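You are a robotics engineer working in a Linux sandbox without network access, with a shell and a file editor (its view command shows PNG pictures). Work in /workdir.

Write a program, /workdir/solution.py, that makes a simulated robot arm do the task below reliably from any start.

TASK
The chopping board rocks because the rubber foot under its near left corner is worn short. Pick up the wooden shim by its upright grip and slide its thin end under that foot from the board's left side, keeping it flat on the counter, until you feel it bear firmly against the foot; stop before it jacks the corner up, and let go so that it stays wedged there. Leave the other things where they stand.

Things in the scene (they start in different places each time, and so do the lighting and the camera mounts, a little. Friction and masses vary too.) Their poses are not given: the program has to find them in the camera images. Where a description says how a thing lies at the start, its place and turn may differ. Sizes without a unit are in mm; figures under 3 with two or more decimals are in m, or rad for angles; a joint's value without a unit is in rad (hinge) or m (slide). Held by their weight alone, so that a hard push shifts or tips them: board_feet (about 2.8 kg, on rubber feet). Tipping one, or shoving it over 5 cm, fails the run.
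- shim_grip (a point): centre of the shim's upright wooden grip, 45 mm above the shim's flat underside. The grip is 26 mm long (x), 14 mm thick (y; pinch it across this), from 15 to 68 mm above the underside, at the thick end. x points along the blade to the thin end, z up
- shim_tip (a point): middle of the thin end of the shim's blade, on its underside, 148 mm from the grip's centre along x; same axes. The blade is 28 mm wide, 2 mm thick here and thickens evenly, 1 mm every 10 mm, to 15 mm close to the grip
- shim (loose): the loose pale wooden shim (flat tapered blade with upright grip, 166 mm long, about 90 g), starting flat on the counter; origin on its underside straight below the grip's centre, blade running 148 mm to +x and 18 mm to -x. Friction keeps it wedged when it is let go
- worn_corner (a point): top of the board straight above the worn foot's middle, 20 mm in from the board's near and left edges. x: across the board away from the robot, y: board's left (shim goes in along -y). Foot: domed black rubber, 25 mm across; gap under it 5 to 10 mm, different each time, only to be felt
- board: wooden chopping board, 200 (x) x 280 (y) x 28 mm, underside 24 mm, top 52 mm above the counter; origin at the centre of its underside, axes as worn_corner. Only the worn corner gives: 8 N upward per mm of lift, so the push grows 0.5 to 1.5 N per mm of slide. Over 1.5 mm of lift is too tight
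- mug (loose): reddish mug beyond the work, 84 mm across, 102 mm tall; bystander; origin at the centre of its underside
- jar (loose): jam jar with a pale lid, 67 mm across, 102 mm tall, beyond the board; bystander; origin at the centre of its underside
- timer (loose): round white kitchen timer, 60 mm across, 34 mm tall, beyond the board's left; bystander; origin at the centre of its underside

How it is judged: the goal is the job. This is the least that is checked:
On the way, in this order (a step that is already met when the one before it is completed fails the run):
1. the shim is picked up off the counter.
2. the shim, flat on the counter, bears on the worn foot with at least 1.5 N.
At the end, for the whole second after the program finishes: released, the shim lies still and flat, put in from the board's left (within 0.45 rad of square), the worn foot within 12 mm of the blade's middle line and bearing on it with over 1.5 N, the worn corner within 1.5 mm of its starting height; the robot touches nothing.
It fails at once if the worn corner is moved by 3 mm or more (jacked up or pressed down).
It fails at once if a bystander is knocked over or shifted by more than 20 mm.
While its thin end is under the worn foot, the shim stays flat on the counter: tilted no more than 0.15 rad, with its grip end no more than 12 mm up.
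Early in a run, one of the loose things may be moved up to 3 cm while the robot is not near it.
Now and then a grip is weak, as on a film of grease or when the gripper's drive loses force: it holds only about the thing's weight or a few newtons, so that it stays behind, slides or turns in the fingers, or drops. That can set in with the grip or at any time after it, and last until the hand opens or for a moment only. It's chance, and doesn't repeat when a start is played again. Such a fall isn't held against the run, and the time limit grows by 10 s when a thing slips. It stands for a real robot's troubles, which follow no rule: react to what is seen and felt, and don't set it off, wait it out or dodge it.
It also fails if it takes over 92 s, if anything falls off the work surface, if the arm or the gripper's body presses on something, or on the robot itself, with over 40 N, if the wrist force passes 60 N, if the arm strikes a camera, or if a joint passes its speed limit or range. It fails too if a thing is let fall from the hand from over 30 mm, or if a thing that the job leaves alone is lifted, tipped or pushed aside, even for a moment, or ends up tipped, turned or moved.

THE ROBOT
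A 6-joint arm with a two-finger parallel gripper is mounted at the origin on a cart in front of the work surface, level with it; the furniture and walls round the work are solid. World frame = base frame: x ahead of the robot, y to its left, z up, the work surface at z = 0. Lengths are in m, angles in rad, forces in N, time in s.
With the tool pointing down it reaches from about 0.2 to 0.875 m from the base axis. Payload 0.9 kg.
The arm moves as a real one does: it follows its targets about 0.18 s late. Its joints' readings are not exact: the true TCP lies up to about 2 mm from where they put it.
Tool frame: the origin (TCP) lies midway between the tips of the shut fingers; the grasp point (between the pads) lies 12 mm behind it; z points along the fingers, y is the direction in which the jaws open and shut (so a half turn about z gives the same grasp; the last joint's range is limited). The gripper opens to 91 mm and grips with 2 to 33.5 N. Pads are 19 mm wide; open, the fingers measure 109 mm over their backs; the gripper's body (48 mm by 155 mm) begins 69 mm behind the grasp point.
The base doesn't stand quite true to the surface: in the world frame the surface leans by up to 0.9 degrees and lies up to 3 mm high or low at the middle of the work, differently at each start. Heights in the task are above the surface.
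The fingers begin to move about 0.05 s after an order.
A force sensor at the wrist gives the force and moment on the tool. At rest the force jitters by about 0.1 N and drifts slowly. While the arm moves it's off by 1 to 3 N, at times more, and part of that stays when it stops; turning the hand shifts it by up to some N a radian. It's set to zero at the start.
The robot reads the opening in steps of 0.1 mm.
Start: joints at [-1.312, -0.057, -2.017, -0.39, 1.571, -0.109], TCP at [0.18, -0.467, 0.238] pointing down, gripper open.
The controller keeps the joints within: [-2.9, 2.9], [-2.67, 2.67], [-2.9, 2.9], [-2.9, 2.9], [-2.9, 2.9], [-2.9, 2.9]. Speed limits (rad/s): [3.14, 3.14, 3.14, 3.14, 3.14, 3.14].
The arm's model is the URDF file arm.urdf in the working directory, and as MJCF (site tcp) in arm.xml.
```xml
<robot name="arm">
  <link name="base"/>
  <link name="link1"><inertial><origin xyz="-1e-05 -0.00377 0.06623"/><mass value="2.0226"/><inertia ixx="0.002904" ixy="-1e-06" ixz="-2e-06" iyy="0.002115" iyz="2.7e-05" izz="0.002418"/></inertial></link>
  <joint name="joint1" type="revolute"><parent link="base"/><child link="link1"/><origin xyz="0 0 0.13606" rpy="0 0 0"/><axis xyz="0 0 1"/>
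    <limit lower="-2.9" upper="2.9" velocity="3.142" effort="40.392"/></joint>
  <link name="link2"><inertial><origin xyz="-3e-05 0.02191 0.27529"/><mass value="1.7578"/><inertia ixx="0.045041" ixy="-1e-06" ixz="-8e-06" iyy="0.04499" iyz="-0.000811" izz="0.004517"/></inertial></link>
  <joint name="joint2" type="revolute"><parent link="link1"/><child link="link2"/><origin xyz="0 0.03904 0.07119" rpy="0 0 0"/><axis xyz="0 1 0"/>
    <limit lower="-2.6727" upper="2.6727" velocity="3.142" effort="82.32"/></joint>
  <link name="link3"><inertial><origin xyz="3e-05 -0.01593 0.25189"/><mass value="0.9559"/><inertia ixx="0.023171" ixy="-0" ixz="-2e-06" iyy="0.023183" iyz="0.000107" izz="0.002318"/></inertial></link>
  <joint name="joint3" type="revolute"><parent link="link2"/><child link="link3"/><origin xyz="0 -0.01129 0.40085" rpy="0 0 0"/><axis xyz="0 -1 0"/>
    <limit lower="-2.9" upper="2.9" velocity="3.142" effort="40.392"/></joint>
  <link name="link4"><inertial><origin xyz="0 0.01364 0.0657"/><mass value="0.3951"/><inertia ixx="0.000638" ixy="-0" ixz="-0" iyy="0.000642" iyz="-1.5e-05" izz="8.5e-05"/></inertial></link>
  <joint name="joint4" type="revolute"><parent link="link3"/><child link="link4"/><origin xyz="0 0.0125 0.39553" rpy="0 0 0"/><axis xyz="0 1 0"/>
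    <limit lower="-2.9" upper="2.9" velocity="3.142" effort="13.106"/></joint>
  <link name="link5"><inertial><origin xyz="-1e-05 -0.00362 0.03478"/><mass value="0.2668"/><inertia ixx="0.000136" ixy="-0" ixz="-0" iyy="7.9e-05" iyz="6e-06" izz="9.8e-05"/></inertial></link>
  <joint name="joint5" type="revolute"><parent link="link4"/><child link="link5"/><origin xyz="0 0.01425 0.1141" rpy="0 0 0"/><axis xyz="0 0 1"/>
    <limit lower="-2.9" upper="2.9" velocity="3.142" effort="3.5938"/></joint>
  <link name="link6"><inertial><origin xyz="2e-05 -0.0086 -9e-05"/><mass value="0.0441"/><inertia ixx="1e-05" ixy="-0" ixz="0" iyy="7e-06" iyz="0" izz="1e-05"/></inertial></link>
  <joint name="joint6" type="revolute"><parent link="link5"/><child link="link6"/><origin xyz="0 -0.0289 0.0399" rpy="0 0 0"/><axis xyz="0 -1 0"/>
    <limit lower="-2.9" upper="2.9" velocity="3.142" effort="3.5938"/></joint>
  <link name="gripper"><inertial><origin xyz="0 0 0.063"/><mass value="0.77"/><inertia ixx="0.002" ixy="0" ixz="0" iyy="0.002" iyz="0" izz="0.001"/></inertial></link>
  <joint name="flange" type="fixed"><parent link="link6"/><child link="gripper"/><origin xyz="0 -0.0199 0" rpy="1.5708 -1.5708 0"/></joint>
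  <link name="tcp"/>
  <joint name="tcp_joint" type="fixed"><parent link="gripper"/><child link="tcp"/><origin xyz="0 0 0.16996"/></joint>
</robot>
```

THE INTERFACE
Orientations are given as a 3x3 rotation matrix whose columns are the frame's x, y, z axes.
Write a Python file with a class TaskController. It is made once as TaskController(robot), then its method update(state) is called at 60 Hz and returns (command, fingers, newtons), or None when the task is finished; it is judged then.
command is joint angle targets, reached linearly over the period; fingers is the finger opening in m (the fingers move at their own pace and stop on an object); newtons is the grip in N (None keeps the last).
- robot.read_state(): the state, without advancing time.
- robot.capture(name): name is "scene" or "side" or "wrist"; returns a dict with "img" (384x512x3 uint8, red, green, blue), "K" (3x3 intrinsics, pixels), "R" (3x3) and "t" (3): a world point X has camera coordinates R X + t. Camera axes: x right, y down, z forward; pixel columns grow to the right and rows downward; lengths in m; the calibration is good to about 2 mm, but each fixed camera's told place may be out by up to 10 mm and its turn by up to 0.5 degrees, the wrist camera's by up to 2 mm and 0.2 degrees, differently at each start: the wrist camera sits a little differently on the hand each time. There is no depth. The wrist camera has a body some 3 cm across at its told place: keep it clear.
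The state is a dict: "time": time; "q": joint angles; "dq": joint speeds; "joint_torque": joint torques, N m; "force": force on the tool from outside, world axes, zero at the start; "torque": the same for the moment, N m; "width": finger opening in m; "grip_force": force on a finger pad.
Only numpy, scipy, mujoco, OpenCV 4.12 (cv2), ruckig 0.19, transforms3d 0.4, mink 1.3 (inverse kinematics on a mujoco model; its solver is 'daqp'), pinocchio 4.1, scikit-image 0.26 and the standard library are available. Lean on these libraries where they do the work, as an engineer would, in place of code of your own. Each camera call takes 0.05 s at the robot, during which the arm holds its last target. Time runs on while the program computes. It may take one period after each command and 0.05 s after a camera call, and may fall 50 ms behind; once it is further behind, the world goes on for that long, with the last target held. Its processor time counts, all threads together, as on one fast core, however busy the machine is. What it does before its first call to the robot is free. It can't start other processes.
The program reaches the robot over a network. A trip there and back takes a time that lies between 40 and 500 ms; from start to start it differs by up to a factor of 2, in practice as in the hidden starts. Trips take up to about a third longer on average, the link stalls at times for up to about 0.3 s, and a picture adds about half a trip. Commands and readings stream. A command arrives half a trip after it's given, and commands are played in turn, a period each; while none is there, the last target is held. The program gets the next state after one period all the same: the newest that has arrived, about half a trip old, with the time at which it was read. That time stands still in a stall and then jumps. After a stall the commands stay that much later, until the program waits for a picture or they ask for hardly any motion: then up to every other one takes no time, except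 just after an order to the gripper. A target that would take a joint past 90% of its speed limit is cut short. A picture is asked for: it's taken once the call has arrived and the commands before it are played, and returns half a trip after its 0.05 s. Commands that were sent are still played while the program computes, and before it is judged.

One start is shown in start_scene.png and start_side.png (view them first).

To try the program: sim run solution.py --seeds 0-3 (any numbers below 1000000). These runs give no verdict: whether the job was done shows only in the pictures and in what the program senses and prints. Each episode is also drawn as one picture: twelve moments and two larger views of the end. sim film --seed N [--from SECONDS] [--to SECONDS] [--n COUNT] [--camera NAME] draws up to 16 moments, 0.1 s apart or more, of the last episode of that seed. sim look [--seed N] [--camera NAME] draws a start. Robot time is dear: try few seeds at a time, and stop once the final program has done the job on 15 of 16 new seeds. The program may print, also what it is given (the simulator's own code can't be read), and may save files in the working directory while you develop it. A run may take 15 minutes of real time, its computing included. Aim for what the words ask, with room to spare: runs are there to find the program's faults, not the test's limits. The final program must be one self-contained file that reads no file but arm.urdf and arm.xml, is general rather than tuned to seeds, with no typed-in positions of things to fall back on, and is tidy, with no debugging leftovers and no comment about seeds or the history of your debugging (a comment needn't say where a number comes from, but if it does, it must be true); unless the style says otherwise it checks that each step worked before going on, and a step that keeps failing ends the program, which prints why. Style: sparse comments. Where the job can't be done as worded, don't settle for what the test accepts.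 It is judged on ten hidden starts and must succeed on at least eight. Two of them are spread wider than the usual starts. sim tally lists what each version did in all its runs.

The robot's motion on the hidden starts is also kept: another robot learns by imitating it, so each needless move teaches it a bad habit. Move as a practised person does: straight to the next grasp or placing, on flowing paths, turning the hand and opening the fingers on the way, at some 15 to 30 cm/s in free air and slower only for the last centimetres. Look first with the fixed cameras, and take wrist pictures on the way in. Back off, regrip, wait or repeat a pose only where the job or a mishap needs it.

```bash
cd /workdir; ls -la; cat arm.xml; sim --help; nproc
```

View /workdir/start_scene.png

View /workdir/start_side.png

```text
total 640
drwxr-xr-x  3 agent agent   4096 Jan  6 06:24 .
drwxr-xr-x 23 root  root    4096 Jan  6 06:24 ..
-rw-r--r--  1 agent agent   3027 Jan  1  1970 arm.urdf
-rw-r--r--  1 agent agent   2070 Jan  1  1970 arm.xml
drwxr-xr-x  2 agent agent   4096 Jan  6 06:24 pics
-rw-r--r--  1 agent agent 293721 Jan  1  1970 start_scene.png
-rw-r--r--  1 agent agent 336124 Jan  1  1970 start_side.png
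<mujoco model="arm">
  <compiler angle="radian" eulerseq="XYZ"/>
  <worldbody>
    <body name="link1" pos="0 0 0.13606" euler="0 0 0">
      <joint name="joint1" axis="0 0 1" range="-2.9 2.9" armature="0.183"/>
      <inertial pos="-1e-05 -0.00377 0.06623" mass="2.0226" fullinertia="0.002904 0.002115 0.002418 -1e-06 -2e-06 2.7e-05"/>
      <body name="link2" pos="0 0.03904 0.07119" euler="0 0 0">
        <joint name="joint2" axis="0 1 0" range="-2.6727 2.6727" armature="0.322"/>
        <inertial pos="-3e-05 0.02191 0.27529" mass="1.7578" fullinertia="0.045041 0.04499 0.004517 -1e-06 -8e-06 -0.000811"/>
        <body name="link3" pos="0 -0.01129 0.40085" euler="0 0 0">
          <joint name="joint3" axis="0 -1 0" range="-2.9 2.9" armature="0.103"/>
          <inertial pos="3e-05 -0.01593 0.25189" mass="0.9559" fullinertia="0.023171 0.023183 0.002318 -0 -2e-06 0.000107"/>
          <body name="link4" pos="0 0.0125 0.39553" euler="0 0 0">
            <joint name="joint4" axis="0 1 0" range="-2.9 2.9" armature="0.0243"/>
            <inertial pos="0 0.01364 0.0657" mass="0.3951" fullinertia="0.000638 0.000642 8.5e-05 -0 -0 -1.5e-05"/>
            <body name="link5" pos="0 0.01425 0.1141" euler="0 0 0">
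              <joint name="joint5" axis="0 0 1" range="-2.9 2.9" armature="0.00705"/>
              <inertial pos="-1e-05 -0.00362 0.03478" mass="0.2668" fullinertia="0.000136 7.9e-05 9.8e-05 -0 -0 6e-06"/>
              <body name="link6" pos="0 -0.0289 0.0399" euler="0 0 0">
                <joint name="joint6" axis="0 -1 0" range="-2.9 2.9" armature="0.00328"/>
                <inertial pos="2e-05 -0.0086 -9e-05" mass="0.0441" fullinertia="1e-05 7e-06 1e-05 -0 0 0"/>
                <body name="gripper" pos="0 -0.0199 0" euler="1.5708 -1.5708 0">
                  <inertial pos="0 0 0.063" mass="0.77" diaginertia="0.002 0.002 0.001"/>
                  <site name="tcp" pos="0 0 0.16996"/>
                </body>
              </body>
            </body>
          </body>
        </body>
      </body>
    </body>
  </worldbody>
</mujoco>usage: sim [-h] {run,look,film,tally} ...

positional arguments:
  {run,look,film,tally}

options:
  -h, --help            show this help message and exit
4
```

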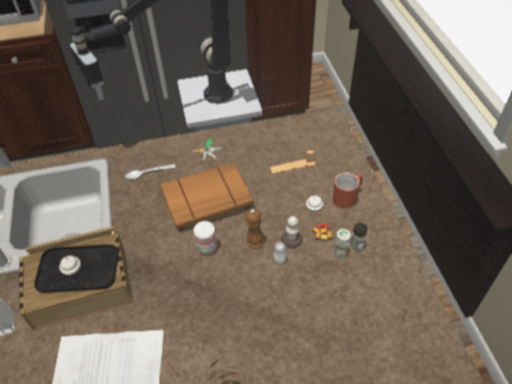

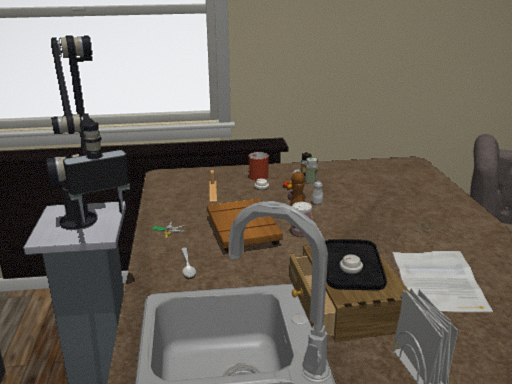

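```bash
cd /workdir; for c in run look film tally; do sim $c --help; done; ls pics; for s in 0 1 2 3 4 5; do sim look --seed $s; done; ls pics
```

```text
usage: sim run [-h] [--seeds SEEDS] [--film] program

positional arguments:
  program

options:
  -h, --help     show this help message and exit
  --seeds SEEDS
  --film
usage: sim look [-h] [--seed SEED] [--camera CAMERA]

options:
  -h, --help       show this help message and exit
  --seed SEED
  --camera CAMERA
usage: sim film [-h] [--seed SEED] [--from START] [--to STOP] [--n N]
                [--camera CAMERA]

options:
  -h, --help       show this help message and exit
  --seed SEED
  --from START
  --to STOP
  --n N
  --camera CAMERA
usage: sim tally [-h] [program]

positional arguments:
  program

options:
  -h, --help  show this help message and exit
picture: /workdir/pics/look_1.png
picture: /workdir/pics/look_2.png
picture: /workdir/pics/look_3.png
picture: /workdir/pics/look_4.png
picture: /workdir/pics/look_5.png
picture: /workdir/pics/look_6.png
look_1.png
look_2.png
look_3.png
look_4.png
look_5.png
look_6.png
```

```bash
cd /workdir; python -c "
import cv2,numpy as np
ims=[cv2.imread(f'pics/look_{i}.png') for i in range(1,7)]
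print(ims[0].shape)
cv2.imwrite('m.png',np.vstack([np.hstack(ims[:2]),np.hstack(ims[2:4]),np.hstack(ims[4:])]))"
```

View /workdir/m.png

```text
(384, 512, 3)
```

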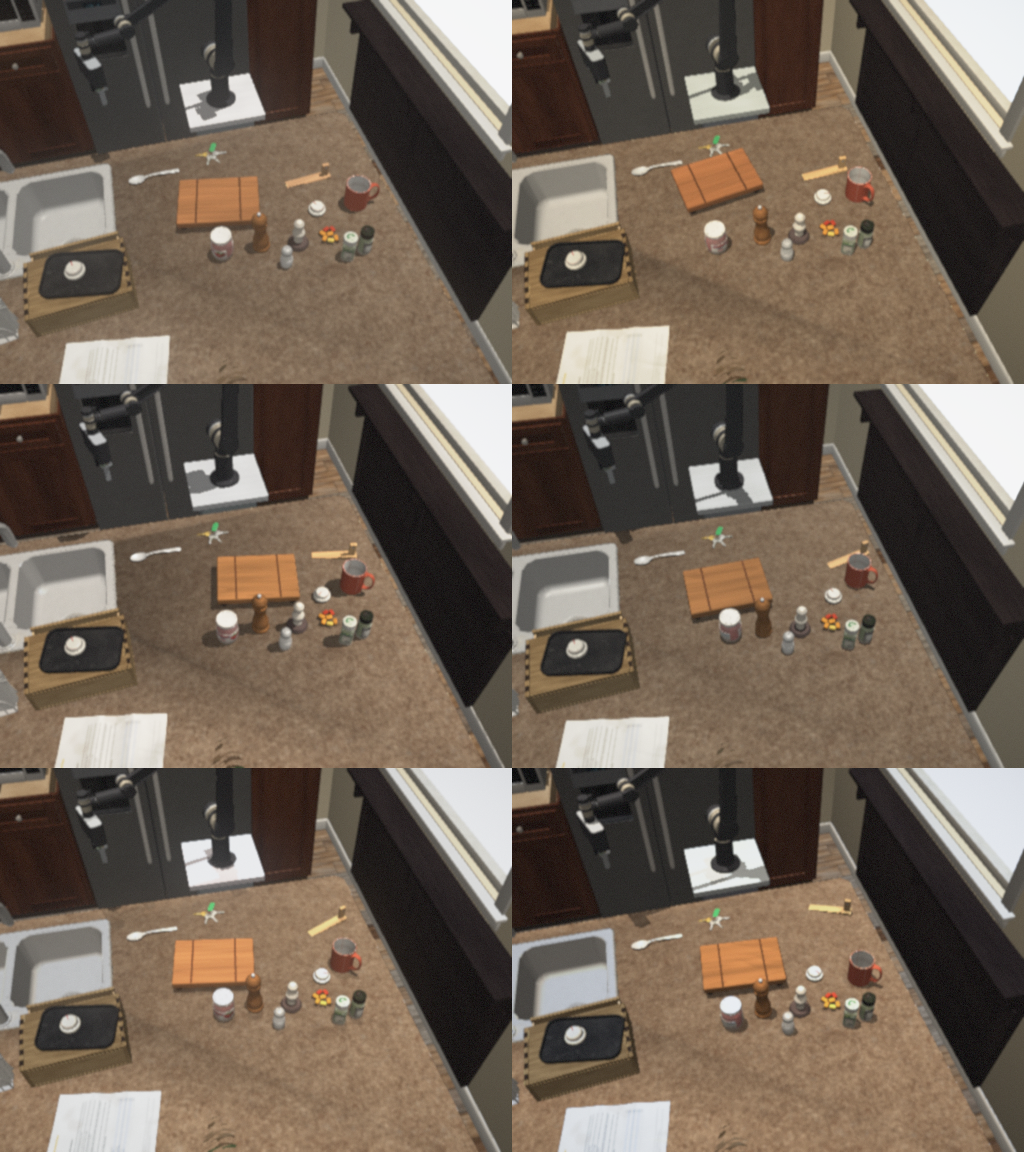

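```bash
cd /workdir; mkdir -p data; cat > cap.py <<'E'
import pickle,time,numpy as np,mujoco,os
class TaskController:
    def __init__(s,r):
        s.r=r
    def update(s,st):
        d={n:s.r.capture(n) for n in('scene','side','wrist')}
        d['st']=st
        n=len([f for f in os.listdir('data') if f.startswith('start')])
        pickle.dump(d,open(f'data/start_{time.time():.3f}.pkl','wb'))
        m=mujoco.MjModel.from_xml_path('arm.xml');D=mujoco.MjData(m);D.qpos[:]=st['q'];mujoco.mj_kinematics(m,D)
        p=D.site_xpos[0];R=D.site_xmat[0].reshape(3,3)
        np.set_printoptions(precision=4,suppress=True)
        print(st, s.r.read_state()['time']);print(p,R)
        for n in('scene','side','wrist'):
            c=d[n];print(n,c.keys(),c['K'],-c['R'].T@c['t'],c['R'])
        c=d['wrist'];print(R.T@(-c['R'].T@c['t']-p),R.T@c['R'].T)
        return None
E
sim run cap.py --seeds 0
```

```text
seed 0: ran (3.34 s)
  peaks (forces smoothed over 0.04 s; joint_speed as a share of its limit): {'wrist_N': 0.01, 'joint_speed': 0.0}
  printed:
    {'time': 0.0, 'q': array([-1.3109, -0.0571, -2.02  , -0.3869,  1.5735, -0.1092]), 'dq': array([ 0.0012, -0.0009, -0.003 , -0.0013, -0.0024, -0.    ]), 'joint_torque': array([ 0.0071, -9.9823,  9.4333, -2.0181, -0.0181,  0.0177]), 'force': array([0., 0., 0.]), 'torque': array([-0.0001, -0.0008,  0.0005]), 'grip_force': 0.0, 'width': 0.09123400000000001} 1.8167
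    [ 0.1806 -0.4647  0.2367] [[ 0.3608 -0.9326  0.0013]
     [-0.9326 -0.3608  0.0058]
     [-0.0049 -0.0033 -1.    ]]
    scene dict_keys(['img', 'K', 'R', 't']) [[516.0361   0.     261.4802]
     [  0.     516.0361 191.1908]
     [  0.       0.       1.    ]] [ 1.7753 -0.2556  1.4021] [[ 0.2479  0.9688 -0.004 ]
     [ 0.7174 -0.1864 -0.6713]
     [-0.651   0.1635 -0.7412]]
    side dict_keys(['img', 'K', 'R', 't']) [[524.616    0.     249.2392]
     [  0.     524.616  187.7226]
     [  0.       0.       1.    ]] [ 0.4183 -1.7489  0.8539] [[ 0.9918 -0.1248 -0.0257]
     [-0.0734 -0.3949 -0.9158]
     [ 0.1042  0.9102 -0.4009]]
    wrist dict_keys(['img', 'K', 'R', 't']) [[320.5338   0.     247.9607]
     [  0.     320.5338 186.2313]
     [  0.       0.       1.    ]] [ 0.1819 -0.5378  0.3859] [[-0.9326 -0.361  -0.0036]
     [-0.3495  0.9003  0.2596]
     [-0.0905  0.2433 -0.9657]]
    [ 0.0679  0.0247 -0.1496] [[ 0.0002 -0.967  -0.2549]
     [ 1.      0.0003 -0.0002]
     [ 0.0003 -0.2549  0.967 ]]
1 run
```

```bash
cd /workdir; cat > v.py <<'E'
import pickle,glob,cv2,numpy as np
def rect(c,z,x0=0.15,x1=1.0,y0=-0.5,y1=0.7,res=0.0015):
    # rows: x decreasing ; cols: y decreasing
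    A=np.array([[0,-res,x1],[-res,0,y1],[0,0,z]])
    H=c['K']@(c['R']@A+np.outer(c['t'],[0,0,1]))
    return cv2.warpPerspective(c['img'],H,(int((y1-y0)/res),int((x1-x0)/res)),flags=cv2.INTER_CUBIC|cv2.WARP_INVERSE_MAP)
if __name__=='__main__':
    d=pickle.load(open(sorted(glob.glob('data/start*'))[0],'rb'))
    a=np.vstack([rect(d['scene'],0.0),rect(d['side'],0.0)])
    w=np.zeros((a.shape[0],512,3),np.uint8);w[:384]=d['wrist']['img']
    cv2.imwrite('m.png',np.hstack([a,w])[...,::-1])
E
python v.py; ls pics
```

View /workdir/m.png

```text
look_1.png
look_2.png
look_3.png
look_4.png
look_5.png
look_6.png
```

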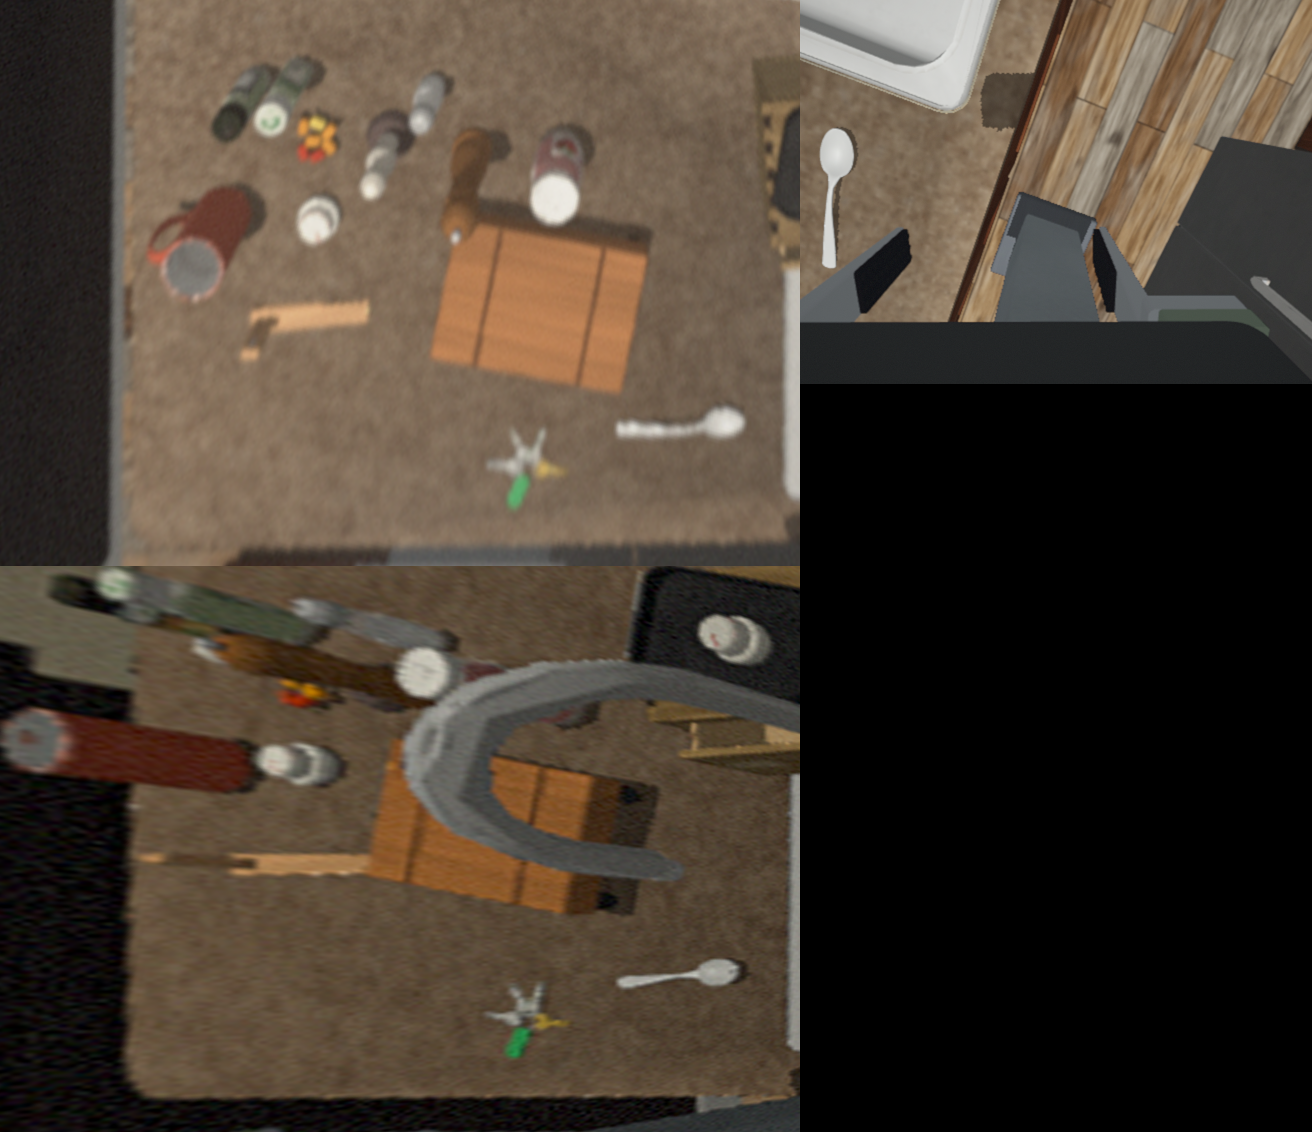

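```bash
cd /workdir; for s in $(seq 6 23); do sim look --seed $s >/dev/null; done; cat > c.py <<'E'
import pickle,glob,cv2,numpy as np,time
from v import rect
d=pickle.load(open(sorted(glob.glob('data/start*'))[0],'rb'))['scene']
T=[]
for i in range(1,25):
    c=dict(d);c['img']=cv2.imread(f'pics/look_{i}.png')[...,::-1].copy()
    T.append(rect(c,0,0.2,0.85,-0.35,0.6,0.003))
cv2.imwrite('m.png',np.vstack([np.hstack(T[i:i+4]) for i in range(0,24,4)])[...,::-1])
E
python c.py
```

View /workdir/m.png

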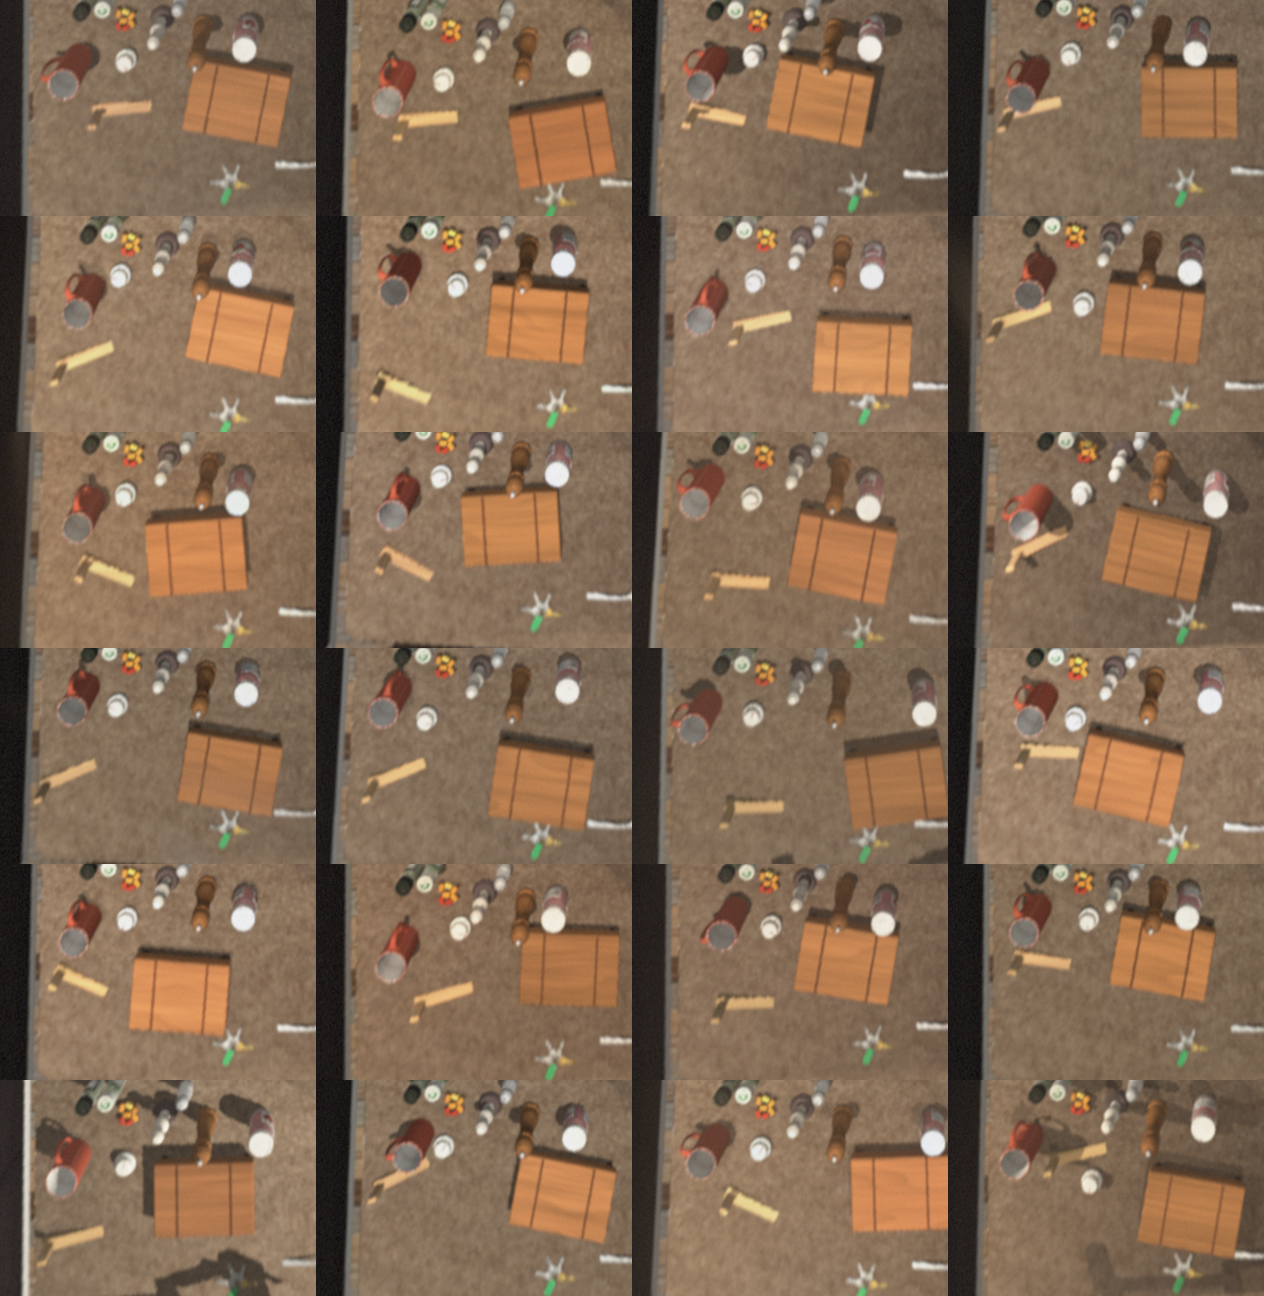

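```bash
cd /workdir; cat > vis.py <<'E'
import cv2
import numpy as np

def rot_z(a):
    c, s = np.cos(a), np.sin(a)
    return np.array([[c, -s, 0], [s, c, 0], [0, 0, 1.0]])

def plan_view(shot, image, centre, yaw, half, res):
    """Resample an image onto the level plane through centre; columns run along yaw."""
    n = 2 * np.round(np.array(half) / res).astype(int) + 1
    A = rot_z(yaw) * res
    A[:, 2] = centre - A[:, :2] @ (n // 2)
    H = shot["K"] @ (shot["R"] @ A + np.outer(shot["t"], [0, 0, 1]))
    flags = cv2.INTER_LINEAR | cv2.WARP_INVERSE_MAP
    return cv2.warpPerspective(image, H, tuple(n), flags=flags, borderMode=cv2.BORDER_REPLICATE), A

def box_mean(img, res, x0, x1, y0, y1):
    w, h = max(1, round((x1 - x0) / res)), max(1, round((y1 - y0) / res))
    m = cv2.blur(img, (w, h), anchor=(0, 0))
    M = np.array([[1, 0, round(x0 / res + .5)], [0, 1, round(y0 / res + .5)]], float)
    return cv2.warpAffine(m, M, img.shape[::-1], flags=cv2.INTER_NEAREST | cv2.WARP_INVERSE_MAP, borderMode=cv2.BORDER_REPLICATE)

def search(shot, image, score, centre, yaws, half, res, allowed=None):
    best = (-np.inf, None, None)
    for yaw in yaws:
        view, A = plan_view(shot, image, centre, yaw, half, res)
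        s = score(lambda *b: box_mean(view, res, *b))
        _, top, _, (u, v) = cv2.minMaxLoc(s)
        if top > best[0]:
            best = (top, A @ [u, v, 1], yaw)
    return best

def board_score(m):
    inner = np.minimum(m(-.1, .1, -.14, 0), m(-.1, .1, 0, .14))
    sides = [m(-.1, -.085, -.14, .14) - m(-.115, -.1, -.14, .14), m(.085, .1, -.14, .14) - m(.1, .115, -.14, .14),
             m(-.1, .1, -.14, -.125) - m(-.1, .1, -.155, -.14), m(-.1, .1, .125, .14) - m(-.1, .1, .14, .155)]
    return inner + sum(sides) / 4

def shim_score(m):
    parts = []
    for a, b in ((.02, .063), (.063, .105), (.105, .148)):
        mid = m(a, b, -.012, .012)
        l, r = mid - m(a, b, .016, .028), mid - m(a, b, -.028, -.016)
        parts.append(np.minimum(l, r) * .7 + .15 * (l + r))
    end = m(.133, .148, -.012, .012) - m(.148, .163, -.012, .012)
    return (sum(parts) + np.minimum.reduce(parts) + .5 * end) / 4.5

def orange(img):
    f = img.astype(np.float32)
    return f[..., 0] - f[..., 2]
def yellow(img):
    f = img.astype(np.float32)
    return f[..., 1] - .8*f[..., 2]
E
cat > c.py <<'E'
import pickle,glob,cv2,numpy as np,time
from vis import *
cv2.setNumThreads(1)
d=pickle.load(open(sorted(glob.glob('data/start*'))[0],'rb'))['scene']
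T=[]
def proj(c,P):
    p=(P@c['R'].T+c['t'])@c['K'].T;return p[:,:2]/p[:,2:]
for i in range(1,25):
    c=dict(d);c['img']=cv2.imread(f'pics/look_{i}.png')[...,::-1].copy()
    t=time.time()
    b=search(c,orange(c['img']),board_score,np.array([.55,0,.052]),np.arange(-.7,.71,.05),(.4,.5),.005)
    t1=time.time()
    s=search(c,yellow(c['img']),shim_score,b[1]*[1,1,0]+[0,.37,.006],np.arange(-1,1.01,.07)-np.pi/2,(.35,.35),.004)
    print(i-1,np.round(b[0]),b[1].round(3),round(b[2],2),'|',np.round(s[0]),s[1].round(3),round(s[2]+np.pi/2,2),round(t1-t,3),round(time.time()-t1,3))
    im=c['img'].copy()
    for o,P in((b,[[-.1,-.14,0],[.1,-.14,0],[.1,.14,0],[-.1,.14,0]]),(s,[[-.018,-.014,0],[.148,-.014,0],[.148,.014,0],[-.018,.014,0]])):
        cv2.polylines(im,[(proj(c,np.array(P)@rot_z(o[2]).T+o[1])*16).astype(np.int32)],True,(0,0,255),1,cv2.LINE_AA,4)
    T.append(im[110:260,130:400])
cv2.imwrite('m.png',np.vstack([np.hstack(T[i:i+4]) for i in range(0,24,4)])[...,::-1])
E
python c.py
```

View /workdir/m.png

```text
0 128.0 [ 0.588 -0.115  0.052] -0.2 | 19.0 [0.53  0.296 0.006] 0.05 0.035 0.035
1 145.0 [ 0.466 -0.144  0.052] 0.15 | 28.0 [0.497 0.327 0.006] 0.05 0.033 0.035
2 146.0 [0.585 0.023 0.052] -0.2 | 27.0 [0.526 0.403 0.006] -0.23 0.033 0.035
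3 123.0 [ 0.59  -0.13   0.052] 0.0 | 22.0 [0.501 0.398 0.006] 0.4 0.032 0.034
4 161.0 [ 0.551 -0.123  0.052] -0.2 | 31.0 [0.408 0.4   0.006] 0.4 0.032 0.034
5 160.0 [ 0.573 -0.073  0.052] -0.1 | 27.0 [0.364 0.4   0.006] -0.37 0.033 0.035
6 155.0 [ 0.475 -0.096  0.052] -0.05 | 28.0 [0.522 0.269 0.006] 0.26 0.033 0.035
7 137.0 [ 0.573 -0.022  0.052] -0.1 | 34.0 [0.535 0.432 0.006] 0.33 0.033 0.036
8 160.0 [0.525 0.002 0.052] 0.1 | 28.0 [0.461 0.341 0.006] -0.37 0.032 0.035
9 151.0 [0.605 0.008 0.052] 0.05 | 21.0 [0.494 0.385 0.006] -0.51 0.033 0.036
10 138.0 [ 0.517 -0.039  0.052] -0.2 | 26.0 [0.409 0.337 0.006] -0.02 0.033 0.035
11 133.0 [ 0.528 -0.031  0.052] -0.2 | 26.0 [0.483 0.415 0.006] 0.4 0.032 0.035
12 123.0 [ 0.52  -0.097  0.052] -0.15 | 23.0 [0.449 0.452 0.006] 0.4 0.032 0.035
13 139.0 [ 0.482 -0.081  0.052] -0.15 | 30.0 [0.456 0.413 0.006] 0.4 0.032 0.035
14 116.0 [ 0.479 -0.198  0.052] 0.15 | 23.0 [0.376 0.295 0.006] 0.05 0.031 0.032
15 159.0 [0.503 0.045 0.052] -0.2 | 26.0 [0.546 0.358 0.006] -0.02 0.03 0.033
16 166.0 [0.5   0.05  0.052] -0.1 | 31.0 [0.534 0.417 0.006] -0.44 0.03 0.032
17 129.0 [ 0.582 -0.162  0.052] -0.05 | 28.0 [0.448 0.276 0.006] 0.26 0.03 0.033
18 141.0 [ 0.598 -0.048  0.052] -0.15 | 24.0 [0.434 0.322 0.006] 0.05 0.03 0.032
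19 147.0 [ 0.613 -0.05   0.052] -0.15 | 26.0 [0.579 0.382 0.006] -0.16 0.03 0.033
20 127.0 [ 0.54  -0.02   0.052] 0.0 | 26.0 [0.364 0.436 0.006] 0.26 0.03 0.032
21 154.0 [ 0.542 -0.141  0.052] -0.2 | 21.0 [0.542 0.403 0.006] 0.4 0.03 0.032
22 164.0 [ 0.556 -0.21   0.052] 0.05 | 29.0 [0.507 0.302 0.006] -0.44 0.03 0.032
23 136.0 [ 0.499 -0.134  0.052] -0.15 | 25.0 [0.614 0.271 0.006] 0.26 0.03 0.032
```

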